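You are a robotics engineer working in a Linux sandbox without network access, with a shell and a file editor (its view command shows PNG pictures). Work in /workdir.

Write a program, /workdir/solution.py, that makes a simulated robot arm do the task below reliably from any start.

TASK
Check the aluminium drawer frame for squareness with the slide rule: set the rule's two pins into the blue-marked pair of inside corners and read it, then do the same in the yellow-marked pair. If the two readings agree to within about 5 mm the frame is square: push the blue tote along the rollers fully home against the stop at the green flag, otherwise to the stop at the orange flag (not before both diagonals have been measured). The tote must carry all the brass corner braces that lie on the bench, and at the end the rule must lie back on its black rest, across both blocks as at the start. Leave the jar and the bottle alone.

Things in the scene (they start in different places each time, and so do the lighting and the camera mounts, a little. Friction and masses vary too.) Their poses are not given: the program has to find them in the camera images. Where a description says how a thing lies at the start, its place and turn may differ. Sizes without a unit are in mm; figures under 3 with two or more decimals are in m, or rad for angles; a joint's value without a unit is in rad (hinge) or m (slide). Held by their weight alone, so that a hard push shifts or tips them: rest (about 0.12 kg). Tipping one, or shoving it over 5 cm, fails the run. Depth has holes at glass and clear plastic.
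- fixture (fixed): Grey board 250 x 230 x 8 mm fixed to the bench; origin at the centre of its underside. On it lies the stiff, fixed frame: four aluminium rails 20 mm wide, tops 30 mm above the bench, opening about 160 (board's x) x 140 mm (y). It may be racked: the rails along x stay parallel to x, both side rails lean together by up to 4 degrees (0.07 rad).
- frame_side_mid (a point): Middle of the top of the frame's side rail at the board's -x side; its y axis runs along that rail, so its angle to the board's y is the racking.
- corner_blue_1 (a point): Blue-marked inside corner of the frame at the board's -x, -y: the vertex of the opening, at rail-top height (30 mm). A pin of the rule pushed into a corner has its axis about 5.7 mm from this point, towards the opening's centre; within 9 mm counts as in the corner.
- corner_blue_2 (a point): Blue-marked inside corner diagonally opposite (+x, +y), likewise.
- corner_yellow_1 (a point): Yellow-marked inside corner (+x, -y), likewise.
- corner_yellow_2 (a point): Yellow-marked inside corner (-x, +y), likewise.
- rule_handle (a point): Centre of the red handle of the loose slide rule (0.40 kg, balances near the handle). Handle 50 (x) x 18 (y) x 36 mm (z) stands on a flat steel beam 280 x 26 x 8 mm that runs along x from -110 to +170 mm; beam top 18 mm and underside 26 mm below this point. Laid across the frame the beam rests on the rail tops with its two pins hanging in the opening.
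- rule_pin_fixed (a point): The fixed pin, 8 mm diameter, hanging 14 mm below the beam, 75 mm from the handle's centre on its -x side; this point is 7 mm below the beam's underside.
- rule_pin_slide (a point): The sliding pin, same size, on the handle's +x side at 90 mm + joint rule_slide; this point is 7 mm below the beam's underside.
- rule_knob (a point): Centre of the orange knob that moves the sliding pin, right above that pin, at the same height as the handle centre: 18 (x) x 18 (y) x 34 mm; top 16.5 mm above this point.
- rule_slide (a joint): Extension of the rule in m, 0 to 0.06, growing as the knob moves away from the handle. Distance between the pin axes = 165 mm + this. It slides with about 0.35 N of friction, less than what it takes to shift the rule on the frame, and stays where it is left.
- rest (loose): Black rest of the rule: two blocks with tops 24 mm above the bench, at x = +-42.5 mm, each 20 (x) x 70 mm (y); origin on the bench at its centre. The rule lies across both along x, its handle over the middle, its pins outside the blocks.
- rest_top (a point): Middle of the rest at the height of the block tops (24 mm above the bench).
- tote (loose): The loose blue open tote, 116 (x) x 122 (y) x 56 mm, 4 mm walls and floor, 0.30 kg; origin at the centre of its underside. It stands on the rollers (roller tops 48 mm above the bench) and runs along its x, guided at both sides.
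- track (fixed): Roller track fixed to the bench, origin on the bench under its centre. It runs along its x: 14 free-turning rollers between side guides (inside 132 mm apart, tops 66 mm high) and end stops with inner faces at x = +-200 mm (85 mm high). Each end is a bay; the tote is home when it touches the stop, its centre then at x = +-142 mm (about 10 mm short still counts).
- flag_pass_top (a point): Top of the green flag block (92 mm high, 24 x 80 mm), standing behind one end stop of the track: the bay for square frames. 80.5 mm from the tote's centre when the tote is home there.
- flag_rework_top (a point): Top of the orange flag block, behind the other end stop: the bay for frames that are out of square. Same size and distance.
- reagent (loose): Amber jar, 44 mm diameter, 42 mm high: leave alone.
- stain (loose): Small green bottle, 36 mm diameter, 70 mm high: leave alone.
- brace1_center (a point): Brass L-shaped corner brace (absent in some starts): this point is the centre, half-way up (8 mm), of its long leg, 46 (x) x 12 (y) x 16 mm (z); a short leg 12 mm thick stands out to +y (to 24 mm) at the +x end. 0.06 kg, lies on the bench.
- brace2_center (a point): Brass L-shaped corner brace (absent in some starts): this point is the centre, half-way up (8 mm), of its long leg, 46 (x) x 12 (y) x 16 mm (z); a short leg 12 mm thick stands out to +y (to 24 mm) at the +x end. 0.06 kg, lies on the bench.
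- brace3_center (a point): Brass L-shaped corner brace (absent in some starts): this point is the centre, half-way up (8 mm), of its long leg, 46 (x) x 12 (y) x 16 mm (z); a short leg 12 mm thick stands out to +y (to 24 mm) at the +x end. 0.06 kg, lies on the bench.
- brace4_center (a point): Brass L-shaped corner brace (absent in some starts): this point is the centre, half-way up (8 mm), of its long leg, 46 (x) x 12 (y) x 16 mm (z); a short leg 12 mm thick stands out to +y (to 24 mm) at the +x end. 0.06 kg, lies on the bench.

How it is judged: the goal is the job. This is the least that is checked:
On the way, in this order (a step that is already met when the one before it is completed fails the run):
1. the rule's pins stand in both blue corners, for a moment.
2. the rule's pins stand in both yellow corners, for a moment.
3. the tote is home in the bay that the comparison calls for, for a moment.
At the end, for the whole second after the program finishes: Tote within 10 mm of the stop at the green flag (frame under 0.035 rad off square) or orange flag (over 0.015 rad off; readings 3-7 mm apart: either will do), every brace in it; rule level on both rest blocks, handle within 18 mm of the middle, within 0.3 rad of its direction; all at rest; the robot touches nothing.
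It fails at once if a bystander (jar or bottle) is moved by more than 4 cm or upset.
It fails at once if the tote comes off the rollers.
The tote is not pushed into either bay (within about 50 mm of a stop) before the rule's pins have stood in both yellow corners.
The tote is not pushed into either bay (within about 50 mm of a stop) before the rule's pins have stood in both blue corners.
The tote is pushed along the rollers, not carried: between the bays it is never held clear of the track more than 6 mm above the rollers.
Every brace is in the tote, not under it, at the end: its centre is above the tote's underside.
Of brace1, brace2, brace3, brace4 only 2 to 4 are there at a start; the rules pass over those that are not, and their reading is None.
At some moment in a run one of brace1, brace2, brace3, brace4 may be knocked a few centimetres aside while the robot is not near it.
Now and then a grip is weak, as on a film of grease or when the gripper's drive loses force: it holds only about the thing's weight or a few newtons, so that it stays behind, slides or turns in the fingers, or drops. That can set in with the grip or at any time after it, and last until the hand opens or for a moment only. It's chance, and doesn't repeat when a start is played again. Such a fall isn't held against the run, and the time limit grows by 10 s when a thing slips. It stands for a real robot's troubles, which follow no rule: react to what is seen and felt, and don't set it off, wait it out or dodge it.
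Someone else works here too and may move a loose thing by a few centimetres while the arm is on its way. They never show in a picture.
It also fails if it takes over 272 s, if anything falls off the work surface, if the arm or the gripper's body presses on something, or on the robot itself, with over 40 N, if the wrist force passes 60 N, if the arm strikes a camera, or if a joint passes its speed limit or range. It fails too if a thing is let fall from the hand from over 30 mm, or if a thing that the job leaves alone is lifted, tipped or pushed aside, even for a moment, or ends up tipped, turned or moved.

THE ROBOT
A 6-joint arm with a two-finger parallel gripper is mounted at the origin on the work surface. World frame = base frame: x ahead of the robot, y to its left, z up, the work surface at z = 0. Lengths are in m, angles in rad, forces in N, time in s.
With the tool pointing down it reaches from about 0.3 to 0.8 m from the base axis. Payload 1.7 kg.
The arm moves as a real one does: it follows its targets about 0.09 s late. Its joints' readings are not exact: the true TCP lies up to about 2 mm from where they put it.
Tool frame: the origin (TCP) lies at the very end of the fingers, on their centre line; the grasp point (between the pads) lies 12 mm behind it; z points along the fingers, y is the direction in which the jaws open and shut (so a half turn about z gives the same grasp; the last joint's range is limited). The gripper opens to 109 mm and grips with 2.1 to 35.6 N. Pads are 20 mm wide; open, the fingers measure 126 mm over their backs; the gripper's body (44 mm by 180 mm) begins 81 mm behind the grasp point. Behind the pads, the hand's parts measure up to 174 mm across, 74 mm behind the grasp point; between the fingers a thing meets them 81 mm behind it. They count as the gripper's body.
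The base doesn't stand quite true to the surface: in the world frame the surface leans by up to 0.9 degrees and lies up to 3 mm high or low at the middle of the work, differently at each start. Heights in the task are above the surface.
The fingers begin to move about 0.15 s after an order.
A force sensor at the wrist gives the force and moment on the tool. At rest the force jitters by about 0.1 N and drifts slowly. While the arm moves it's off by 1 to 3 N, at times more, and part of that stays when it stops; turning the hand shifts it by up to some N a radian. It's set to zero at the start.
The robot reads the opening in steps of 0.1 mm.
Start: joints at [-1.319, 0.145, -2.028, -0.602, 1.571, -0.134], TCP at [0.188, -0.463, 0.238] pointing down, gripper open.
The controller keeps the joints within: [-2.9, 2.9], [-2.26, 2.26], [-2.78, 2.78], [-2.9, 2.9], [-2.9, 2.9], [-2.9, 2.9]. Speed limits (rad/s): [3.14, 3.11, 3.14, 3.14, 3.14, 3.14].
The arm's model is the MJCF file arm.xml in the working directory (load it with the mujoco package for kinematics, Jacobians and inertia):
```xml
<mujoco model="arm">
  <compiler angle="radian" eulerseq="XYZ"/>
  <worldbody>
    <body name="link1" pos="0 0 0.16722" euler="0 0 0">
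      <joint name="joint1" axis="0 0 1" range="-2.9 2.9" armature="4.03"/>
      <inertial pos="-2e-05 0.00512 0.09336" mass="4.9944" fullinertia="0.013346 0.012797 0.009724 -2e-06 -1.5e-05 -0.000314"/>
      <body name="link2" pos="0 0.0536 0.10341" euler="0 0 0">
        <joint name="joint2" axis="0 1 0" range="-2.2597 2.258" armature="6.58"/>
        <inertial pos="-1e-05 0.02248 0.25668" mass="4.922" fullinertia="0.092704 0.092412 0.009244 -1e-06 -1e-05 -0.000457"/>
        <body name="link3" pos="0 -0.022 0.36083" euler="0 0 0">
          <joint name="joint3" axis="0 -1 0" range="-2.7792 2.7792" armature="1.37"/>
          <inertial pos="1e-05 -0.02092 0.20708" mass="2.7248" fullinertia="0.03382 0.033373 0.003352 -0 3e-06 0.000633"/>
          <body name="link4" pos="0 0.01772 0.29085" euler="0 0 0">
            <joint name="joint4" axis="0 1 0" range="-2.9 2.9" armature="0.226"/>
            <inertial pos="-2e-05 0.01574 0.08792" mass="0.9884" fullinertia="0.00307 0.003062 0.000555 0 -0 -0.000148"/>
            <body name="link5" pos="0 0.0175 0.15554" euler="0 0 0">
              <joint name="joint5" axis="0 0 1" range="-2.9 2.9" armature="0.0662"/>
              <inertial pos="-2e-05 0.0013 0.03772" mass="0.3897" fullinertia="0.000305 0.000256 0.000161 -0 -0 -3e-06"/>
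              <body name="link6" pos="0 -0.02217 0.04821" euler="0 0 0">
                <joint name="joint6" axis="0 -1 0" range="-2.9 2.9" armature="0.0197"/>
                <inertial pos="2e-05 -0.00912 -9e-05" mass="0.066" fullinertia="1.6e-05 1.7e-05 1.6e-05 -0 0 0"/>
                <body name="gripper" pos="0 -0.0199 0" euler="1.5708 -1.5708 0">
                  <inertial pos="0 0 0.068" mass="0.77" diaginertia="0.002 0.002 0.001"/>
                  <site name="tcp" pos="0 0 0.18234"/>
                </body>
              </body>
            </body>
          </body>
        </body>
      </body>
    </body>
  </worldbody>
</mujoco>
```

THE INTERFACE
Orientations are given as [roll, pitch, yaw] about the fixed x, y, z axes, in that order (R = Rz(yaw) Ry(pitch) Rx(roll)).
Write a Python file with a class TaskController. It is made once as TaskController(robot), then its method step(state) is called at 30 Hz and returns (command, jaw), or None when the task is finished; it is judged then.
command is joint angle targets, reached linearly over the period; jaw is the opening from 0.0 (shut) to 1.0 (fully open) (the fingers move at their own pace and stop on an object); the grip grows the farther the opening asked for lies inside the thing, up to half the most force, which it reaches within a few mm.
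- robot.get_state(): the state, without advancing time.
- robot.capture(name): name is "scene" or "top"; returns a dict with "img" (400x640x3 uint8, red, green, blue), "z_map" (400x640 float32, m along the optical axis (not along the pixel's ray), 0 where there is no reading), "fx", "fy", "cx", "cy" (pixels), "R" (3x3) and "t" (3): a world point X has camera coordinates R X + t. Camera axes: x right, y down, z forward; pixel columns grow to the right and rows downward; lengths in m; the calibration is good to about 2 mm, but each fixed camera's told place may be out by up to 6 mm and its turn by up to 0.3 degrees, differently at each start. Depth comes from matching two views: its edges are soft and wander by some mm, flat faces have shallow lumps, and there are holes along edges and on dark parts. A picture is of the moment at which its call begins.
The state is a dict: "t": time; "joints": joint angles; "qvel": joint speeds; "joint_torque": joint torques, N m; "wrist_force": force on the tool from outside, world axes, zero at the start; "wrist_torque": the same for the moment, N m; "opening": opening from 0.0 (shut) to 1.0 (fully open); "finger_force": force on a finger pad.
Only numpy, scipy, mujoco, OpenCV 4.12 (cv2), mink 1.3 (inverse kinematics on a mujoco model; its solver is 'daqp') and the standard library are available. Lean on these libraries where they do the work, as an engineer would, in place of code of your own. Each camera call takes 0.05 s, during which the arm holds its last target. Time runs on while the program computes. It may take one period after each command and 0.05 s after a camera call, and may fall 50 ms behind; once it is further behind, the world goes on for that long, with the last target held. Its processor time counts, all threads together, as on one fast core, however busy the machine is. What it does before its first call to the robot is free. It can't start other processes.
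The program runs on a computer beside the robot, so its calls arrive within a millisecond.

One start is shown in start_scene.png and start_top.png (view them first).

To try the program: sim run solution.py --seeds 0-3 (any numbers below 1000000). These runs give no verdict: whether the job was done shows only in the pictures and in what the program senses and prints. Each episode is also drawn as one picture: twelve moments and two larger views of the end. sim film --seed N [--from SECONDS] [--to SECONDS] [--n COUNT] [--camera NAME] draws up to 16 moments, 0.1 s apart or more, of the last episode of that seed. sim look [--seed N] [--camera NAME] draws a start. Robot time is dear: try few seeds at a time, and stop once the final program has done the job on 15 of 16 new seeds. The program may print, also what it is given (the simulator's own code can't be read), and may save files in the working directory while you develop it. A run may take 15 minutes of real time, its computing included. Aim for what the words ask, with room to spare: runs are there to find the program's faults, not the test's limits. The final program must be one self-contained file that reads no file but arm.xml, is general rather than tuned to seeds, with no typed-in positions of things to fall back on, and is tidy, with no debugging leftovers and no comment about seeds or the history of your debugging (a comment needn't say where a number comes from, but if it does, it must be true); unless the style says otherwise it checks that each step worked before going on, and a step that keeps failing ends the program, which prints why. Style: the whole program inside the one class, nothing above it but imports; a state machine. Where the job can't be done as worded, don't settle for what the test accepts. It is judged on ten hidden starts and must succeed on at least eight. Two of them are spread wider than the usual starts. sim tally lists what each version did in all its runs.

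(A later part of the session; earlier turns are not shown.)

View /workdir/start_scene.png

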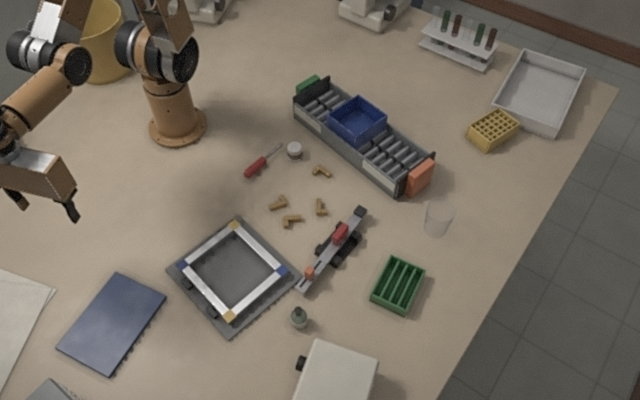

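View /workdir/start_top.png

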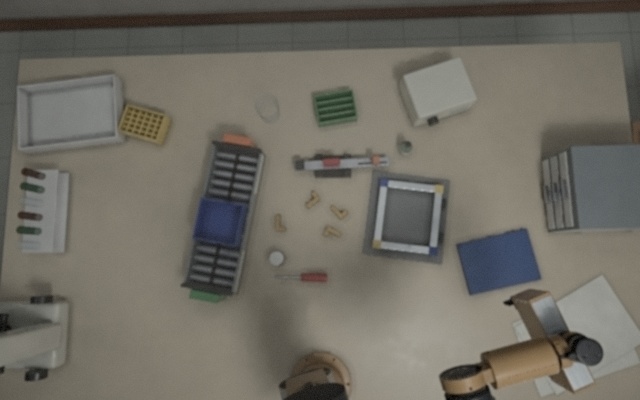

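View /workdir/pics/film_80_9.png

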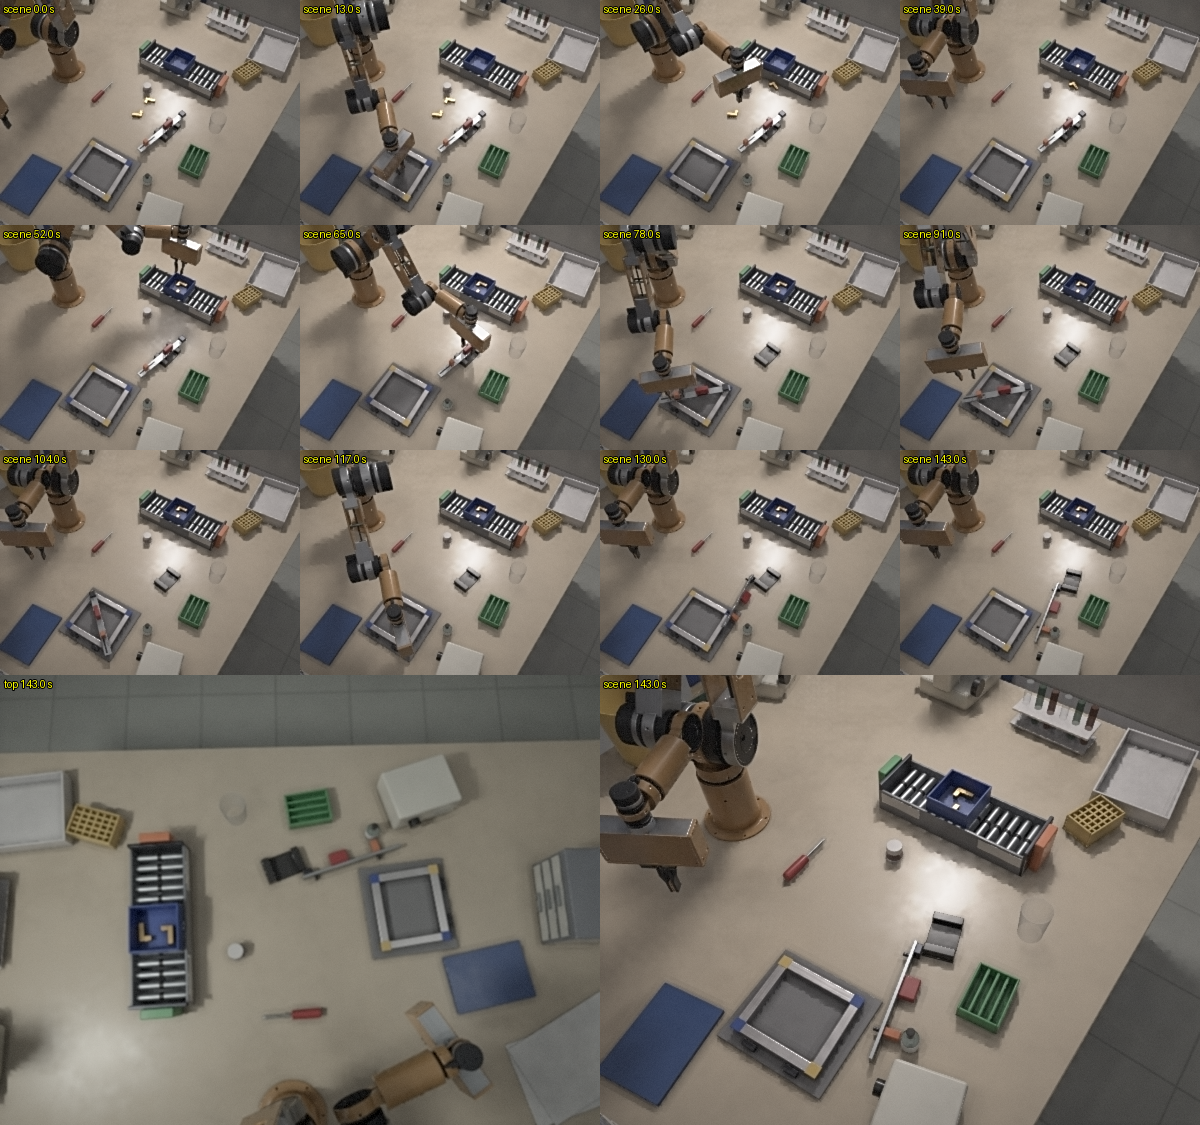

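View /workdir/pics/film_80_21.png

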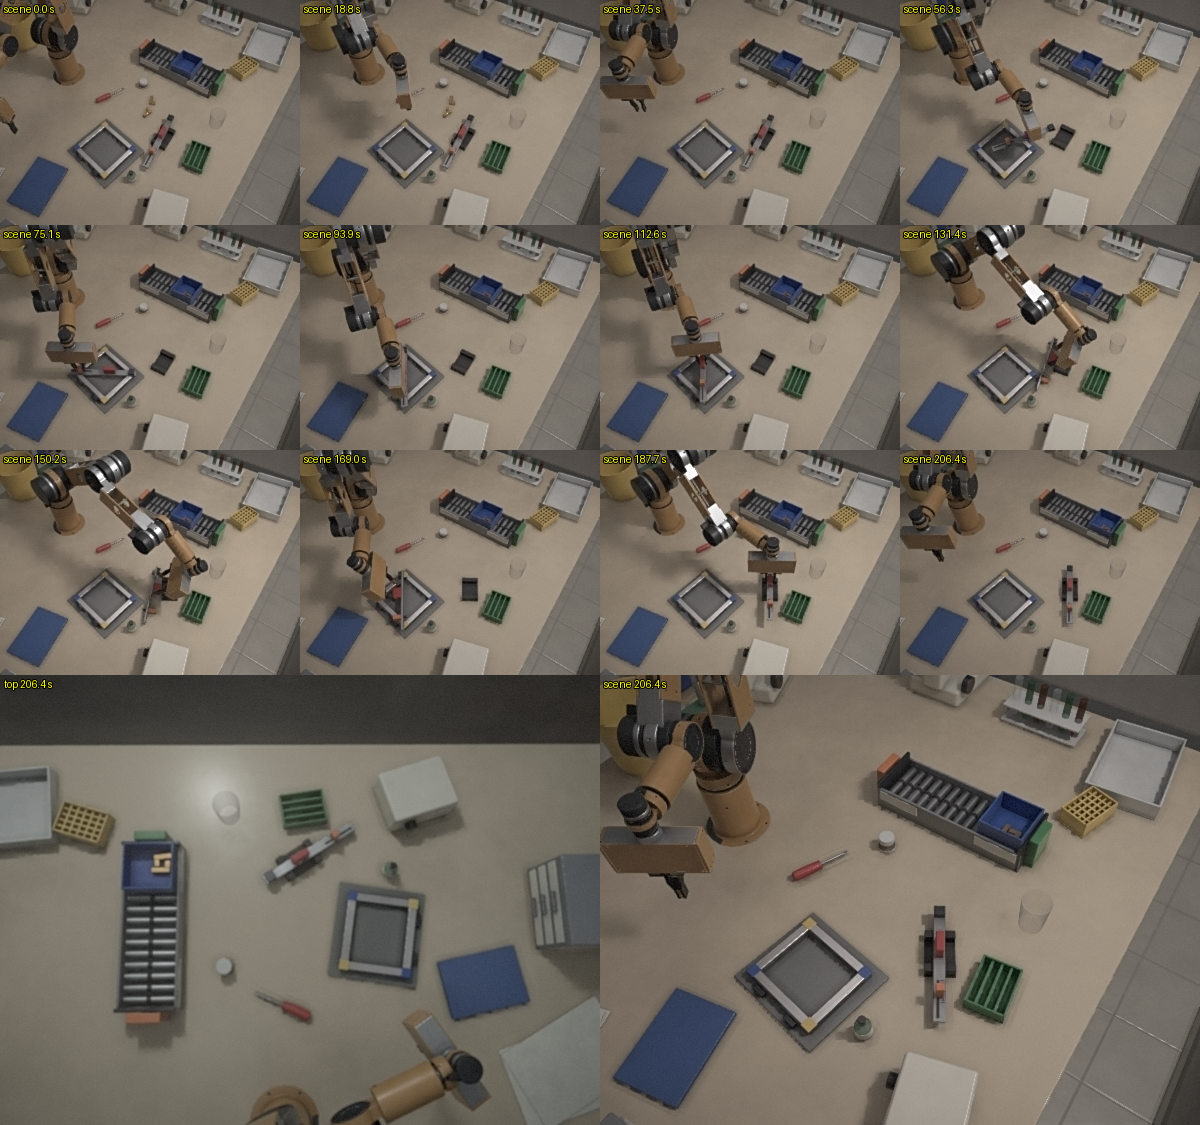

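```bash
cd /workdir && ls dev/*.txt; grep -nE -B4 "slipped in the fingers|slipped out" dev/o[1-3]*.txt | grep -E "knob rise|slipped|set down|gripped" | cut -c1-180; sim tally | tail -40
```

```bash
cd /workdir && sim film --seed 9 --from 127.1 --to 128.6 --n 16 --camera scene; ls -t pics | head -3
```

```text
dev/o1.txt
dev/o2.txt
dev/o3.txt
dev/o4.txt
dev/out.txt
dev/o1.txt-87-        73.8 gripped 0.0180 17.6607
dev/o1.txt:88:    [ 74.8 s] move_rule: the thing slipped out of the fingers
dev/o1.txt-414-        67.4 gripped 0.0180 17.6940
dev/o1.txt-416-        68.6 knob rise [0.0002] 0.9705 1.0000 0.0180 17.6939
dev/o1.txt-417-        70.9 set down -0.0001 [-0.2059 -0.0046  4.4905]
dev/o1.txt:418:    [ 71.5 s] move_rule: the rule slipped in the fingers
dev/o1.txt-430-        78.7 gripped 0.0180 17.7135
dev/o1.txt-432-        79.9 knob rise [0.0006] 0.9790 1.0000 0.0180 17.7123
dev/o1.txt-433-        82.1 set down -0.0002 [-0.2742  0.1515  4.8552]
dev/o1.txt:434:    [ 82.7 s] move_rule: the rule slipped in the fingers
dev/o1.txt-475-       116.8 gripped 0.0180 17.7598
dev/o1.txt-477-       118.5 knob rise [0.001] 0.9481 1.0000 0.0180 17.7487
dev/o1.txt-478-       120.7 set down -0.0003 [-0.5568  2.0225  6.2241]
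dev/o1.txt:479:    [121.2 s] move_rule: the rule slipped in the fingers
dev/o1.txt-521-       156.6 gripped 0.0180 17.7902
dev/o1.txt-523-       158.2 knob rise [0.0027] 0.9754 1.0000 0.0180 17.7156
dev/o1.txt-524-       159.2 set down 0.0036 [0.3269 3.5161 3.9306]
dev/o1.txt:525:    [159.8 s] move_rule: the rule slipped in the fingers
dev/o1.txt-538-       166.3 gripped 0.0179 17.7964
dev/o1.txt-540-       168.0 knob rise [0.0028] 0.9799 1.0000 0.0179 17.7929
dev/o1.txt-541-       169.0 set down 0.0033 [-0.0021  0.9297  3.9928]
dev/o1.txt:542:    [169.6 s] move_rule: the rule slipped in the fingers
dev/o1.txt-555-       176.1 gripped 0.0180 17.7434
dev/o1.txt-557-       177.8 knob rise [0.0029] 0.9742 1.0000 0.0180 17.7436
dev/o1.txt-558-       179.9 set down -0.0004 [-0.3779  0.0539  5.7262]
dev/o1.txt:559:    [180.5 s] move_rule: the rule slipped in the fingers
dev/o1.txt-572-       187.0 gripped 0.0179 17.7596
dev/o1.txt-574-       188.7 knob rise [0.0031] 0.9771 1.0000 0.0179 17.7589
dev/o1.txt-575-       190.8 set down -0.0004 [ 0.1305 -0.2812  5.2418]
dev/o1.txt:576:    [191.4 s] move_rule: the rule slipped in the fingers
dev/o1.txt-589-       197.9 gripped 0.0179 17.7571
dev/o1.txt-591-       199.7 knob rise [0.0039] 0.9754 1.0000 0.0179 17.7574
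dev/o1.txt-592-       200.7 set down 0.0030 [-0.2409 -0.3707  3.4644]
dev/o1.txt:593:    [201.2 s] move_rule: the rule slipped in the fingers
dev/o1.txt-606-       207.8 gripped 0.0179 17.7865
dev/o1.txt-608-       209.5 knob rise [0.0037] 0.9812 1.0000 0.0179 17.7862
dev/o1.txt-609-       211.6 set down -0.0004 [-0.5086 -0.2415  5.1625]
dev/o1.txt:610:    [212.1 s] move_rule: the rule slipped in the fingers
dev/o1.txt-702-        76.9 gripped 0.0179 17.7980
dev/o1.txt-704-        77.8 knob rise [-0.0286] 0.9725 0.9924 0.0176 17.8001
dev/o1.txt-705-        78.3 set down 0.0265 [ 1.1422 -0.832   6.9047]
dev/o1.txt:706:    [ 78.8 s] move_rule: the rule slipped in the fingers
dev/o1.txt-718-        86.0 gripped 0.0179 17.7690
dev/o1.txt-720-        87.0 knob rise [-0.029] 0.9764 0.9943 0.0178 10.2033
dev/o1.txt-721-        87.4 set down 0.0262 [-0.1843 -1.5967  5.2519]
dev/o1.txt:722:    [ 87.9 s] move_rule: the rule slipped in the fingers
dev/o3.txt-102-        98.1 gripped 0.0179 35.3805
dev/o3.txt-103-        99.3 knob rise [-0.0287] 0.9529 1.0000 0.0178 11.3810
dev/o3.txt-104-       107.7 set down 0.0009 [-1.7136  1.3959  5.0076]
dev/o3.txt:105:    [108.2 s] move_rule: the rule slipped in the fingers
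dev/o3.txt-319-        98.2 gripped 0.0179 17.7691
dev/o3.txt-320-        99.7 knob rise [-0.0285] 0.9530 1.0000 0.0176 17.8008
dev/o3.txt-321-       107.8 set down -0.0041 [-3.2553  0.8242  4.5361]
dev/o3.txt:322:    [108.4 s] move_rule: the rule slipped in the fingers
version 1, dev/grab.py: 4 runs, on seeds 0-3; peak wrist force 0 N, highest fall 0 mm, largest shift of a thing to be left alone 0 mm
version 2, dev/grab.py: 20 runs, on seeds 4-23; peak wrist force 0 N, highest fall 0 mm, largest shift of a thing to be left alone 0 mm
version 3, dev/e1.py: 1 runs, on seeds 0; peak wrist force 70 N, highest fall 0 mm, largest shift of a thing to be left alone 0 mm
version 4, dev/e1.py: 1 runs, on seeds 0; peak wrist force 43 N, highest fall 0 mm, largest shift of a thing to be left alone 0 mm
version 5, dev/run.py: 1 runs, on seeds 1; peak wrist force 25 N, highest fall 1 mm, largest shift of a thing to be left alone 0 mm
version 6, dev/exp.py: 1 runs, on seeds 0; peak wrist force 30 N, highest fall 0 mm, largest shift of a thing to be left alone 0 mm
version 7, dev/run.py: 4 runs, on seeds 1-4; peak wrist force 39 N, highest fall 2 mm, largest shift of a thing to be left alone 0 mm
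version 8, dev/exp.py: 4 runs, on seeds 0,8,12,20; peak wrist force 41 N, highest fall 13 mm, largest shift of a thing to be left alone 0 mm
version 9, dev/exp.py: 4 runs, on seeds 0,8,12,20; peak wrist force 31 N, highest fall 4 mm, largest shift of a thing to be left alone 0 mm
version 10, dev/run.py: 4 runs, on seeds 3,5-6,12; peak wrist force 29 N, highest fall 7 mm, largest shift of a thing to be left alone 0 mm
version 11, dev/grab.py: 32 runs, on seeds 24-55; peak wrist force 0 N, highest fall 0 mm, largest shift of a thing to be left alone 0 mm
version 12, dev/exp.py: 4 runs, on seeds 7,9,21,36; peak wrist force 28 N, highest fall 97 mm, largest shift of a thing to be left alone 32 mm
The program as it stands hasn't run.
```

```text
picture: /workdir/pics/part_1_9.png
part_1_9.png
film_80_36.png
film_80_21.png
```

View /workdir/pics/part_1_9.png

```bash
cd /workdir && sim film --seed 9 --from 135.6 --to 138.6 --n 16 --camera scene; sim film --seed 21 --from 122 --to 136 --n 16 --camera scene; grep -n "seed [0-9]*:" -A1 dev/o4.txt | cut -c1-250;  sed -n 80,100p dev/o1.txt | cut -c1-200
```

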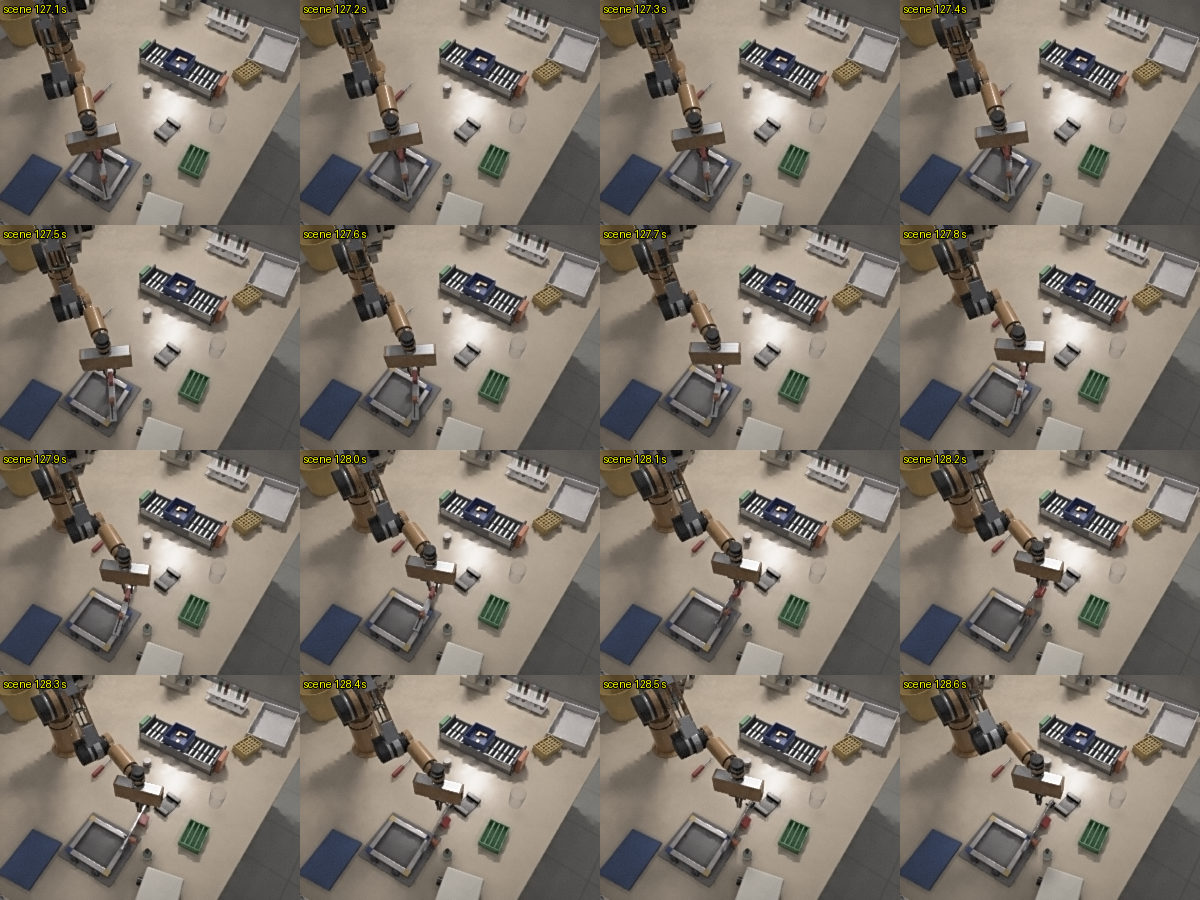

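```text
picture: /workdir/pics/part_2_9.png
picture: /workdir/pics/part_3_21.png
1:seed 7: ran (168.37 s, 4.38 s of it while the program computed)
2-  peaks (forces smoothed over 0.04 s; joint_speed as a share of its limit): {'wrist_N': 12.7, 'joint_speed': 0.65}; upsets: ['brace2 knocked at 33.3 s']
--
224:seed 9: ran (142.96 s, 3.59 s of it while the program computed)
225-  peaks (forces smoothed over 0.04 s; joint_speed as a share of its limit): {'wrist_N': 18.73, 'joint_speed': 0.66}; upsets: ['brace1 was moved 22 mm at 19.6 s', 'brace4 knocked at 39.2 s']
--
429:seed 21: ran (206.44 s, 6.54 s of it while the program computed)
430-  peaks (forces smoothed over 0.04 s; joint_speed as a share of its limit): {'wrist_N': 28.39, 'joint_speed': 0.66}; upsets: ['brace3 knocked at 48.2 s']
--
701:seed 36: ran (156.08 s, 3.43 s of it while the program computed)
702-  peaks (forces smoothed over 0.04 s; joint_speed as a share of its limit): {'wrist_N': 26.49, 'joint_speed': 0.66}; upsets: ['brace2 knocked at 55.5 s']
        69.8 -> move_rule
        69.8 carry [0. 0. 0.] 0.0450 0.0000
        69.8 knob rise [-0.0055] 0.9471 1.0000 0.0360 0.0000
        71.3    part 0.1484 [-0. -0.  0.] 0.9983 0.9754 0.9819
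        71.3    part 0.1484 [0.0001 0.0001 0.    ] 1.0000 0.9128 0.9599
        72.2    part 0.0792 [-0.0005  0.0062  0.    ] 0.7310 0.9061 0.9832
        72.2    part 0.0792 [ 0.0004 -0.0005  0.    ] 1.0000 0.8042 0.9545
        73.8 gripped 0.0180 17.6607
    [ 74.8 s] move_rule: the thing slipped out of the fingers
        74.8 -> withdraw
        76.8 -> inspect
        76.8 rule raw [ 0.6452 -0.0259  0.0466 -1.6128  0.0042  0.      0.0072] 0.9865
        76.8 rule [ 0.6451 -0.0257  0.05   -1.6119  0.      0.      0.0072] tote [-0.0212  0.0046  0.    ]
        77.1 -> move_rule
        77.1 carry [0. 0. 0.] 0.0450 0.0000
        77.1 knob rise [-0.003] 0.9575 1.0000 0.0005 0.0000
        78.6    part 0.1483 [-0. -0.  0.] 0.9989 0.9751 0.9835
        78.6    part 0.1483 [-0.0002  0.0002  0.    ] 1.0000 0.9393 0.9671
        79.5    part 0.0792 [-0.0002  0.005   0.    ] 0.7434 0.9342 0.9830
        79.5    part 0.0792 [-0.0001 -0.0003  0.    ] 1.0000 0.8493 0.9632
        81.2 gripped 0.0179 17.7992
```

View /workdir/pics/part_2_9.png

View /workdir/pics/part_3_21.png

```bash
cd /workdir && grep -h "upsets" dev/o*.txt | sed 's/.*upsets//' | cut -c1-300; sed -n 701,900p dev/o4.txt | grep -nE "DROP|s\]|set down|knob rise|rule \[" | cut -c1-170 | tail -32
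```

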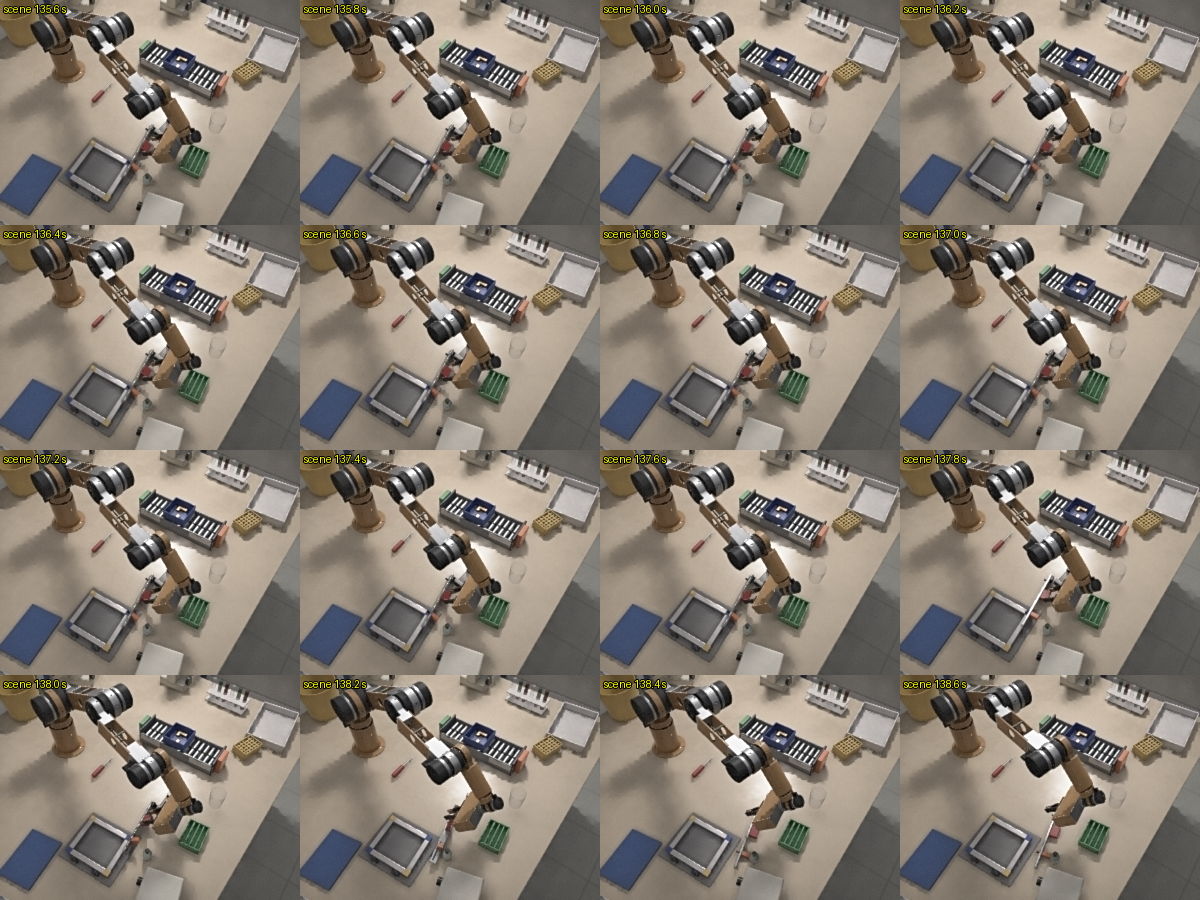

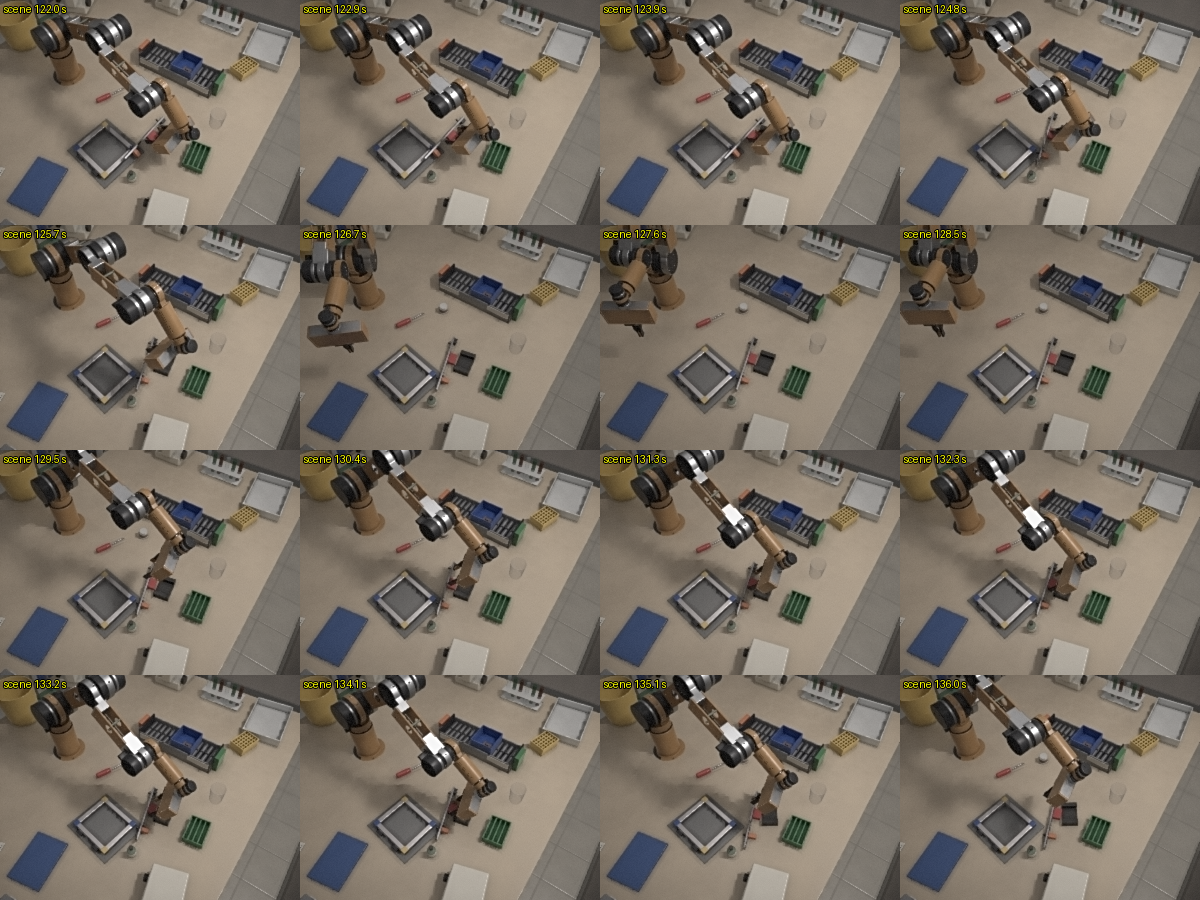

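```text
: ['brace3 knocked at 40.0 s']
: ['brace1 was moved 19 mm at 18.9 s', 'brace4 knocked at 54.7 s']
: ['brace1 was moved 25 mm at 6.6 s', 'brace4 knocked at 33.3 s']
: ['brace1 knocked at 47.9 s']
: ['brace2 was moved 16 mm at 6.9 s', 'brace3 knocked at 15.6 s']
: ['brace2 knocked at 15.1 s']
: ['brace1 was moved 26 mm at 7.0 s']
: ['brace1 was moved 25 mm at 7.1 s', 'brace4 knocked at 37.3 s']
: ['brace4 knocked at 56.1 s']
: ['brace3 knocked at 28.7 s']
: ['brace2 knocked at 15.1 s']
: ['brace2 knocked at 33.3 s']
: ['brace1 was moved 22 mm at 19.6 s', 'brace4 knocked at 39.2 s']
: ['brace3 knocked at 48.2 s']
: ['brace2 knocked at 55.5 s']
35:        27.0 rule [ 0.6727 -0.0453  0.05   -1.6054  0.      0.      0.0459] 0.0240 tote [-0.0181  0.0015  0.    ]
45:    [ 36.2 s] brace put in the tote, 1 more seen outside it
52:        38.4 rule [ 0.6729 -0.0454  0.05   -1.6066  0.      0.      0.0459] 0.0240 tote [-0.018   0.0023  0.    ]
62:    [ 47.4 s] brace put in the tote, 0 more seen outside it
68:        49.8 rule [ 0.6729 -0.0453  0.05   -1.6069  0.      0.      0.0459] 0.0240 tote [-0.0173  0.0041  0.    ]
80:        57.5 rule [ 0.6728 -0.0454  0.05   -1.6065  0.      0.      0.0072] 0.0240 tote [-0.0176  0.0044  0.    ]
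84:        57.8 knob rise [-0.003] 0.9515 1.0000 0.0360 0.0000
90:        63.1 knob rise [-0.0022] 0.9522 1.0000 0.0180 17.7499
91:        66.0 knob rise [0.003] 0.9461 1.0000 0.0180 17.7505
92:        68.2 set down -0.0008 [-0.8917 -0.0192  4.2949]
98:        70.8 rule [ 0.4664 -0.2421  0.056  -2.4474  0.      0.      0.0072] 0.0300 tote [-0.0176  0.0048  0.    ]
111:    [ 85.2 s] blue diagonal: 199.1 mm between the pins
117:        86.9 rule [ 0.4739 -0.2363  0.056  -2.4495  0.      0.      0.0067] 0.0300 tote [-0.0176  0.0043  0.    ]
121:        87.2 knob rise [0.0018] 0.9843 1.0000 0.0360 0.0000
127:        92.5 knob rise [0.0032] 0.9549 1.0000 0.0179 17.7630
128:        93.5 DROP rule [ 0.4659 -0.2383  0.0659]
129:        95.0 knob rise [0.0006] 0.9553 1.0000 0.0179 17.7641
130:        96.0 set down 0.0113 [ 0.2149 -0.2877  3.891 ]
137:        98.3 rule [ 0.439  -0.2363  0.056  -0.7528  0.      0.      0.0072] 0.0300 tote [-0.0176  0.0046  0.    ]
143:    [100.4 s] measure: the rule has been moved
149:       101.8 rule [ 0.4393 -0.2367  0.056  -0.7518  0.      0.      0.0069] 0.0300 tote [-0.0175  0.0044  0.    ]
153:       102.2 knob rise [-0.0013] 0.9647 1.0000 0.0400 0.0000
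159:       106.7 knob rise [0.0005] 0.9491 1.0000 0.0179 17.7675
160:       107.5 knob rise [-0.0006] 0.9514 1.0000 0.0179 17.7676
161:       109.5 set down -0.0000 [-0.9179  0.3346  4.5416]
167:       111.8 rule [ 0.4433 -0.2408  0.056  -0.7453  0.      0.      0.0073] 0.0300 tote [-0.0176  0.0043  0.    ]
180:    [126.9 s] yellow diagonal: 204.3 mm between the pins
186:       129.1 rule [ 0.435  -0.2326  0.056  -0.7501  0.      0.      0.0077] 0.0300 tote [-0.0176  0.0048  0.    ]
191:       129.5 knob rise [-0.0009] 0.9687 1.0000 0.0360 0.0000
197:       134.2 knob rise [0.001] 0.9372 1.0000 0.0179 17.7895
198:       137.7 knob rise [-0.0029] 0.9258 1.0000 0.0179 17.7896
200:       139.8 set down 0.0014 [-0.4303  0.3981  4.301 ]
```

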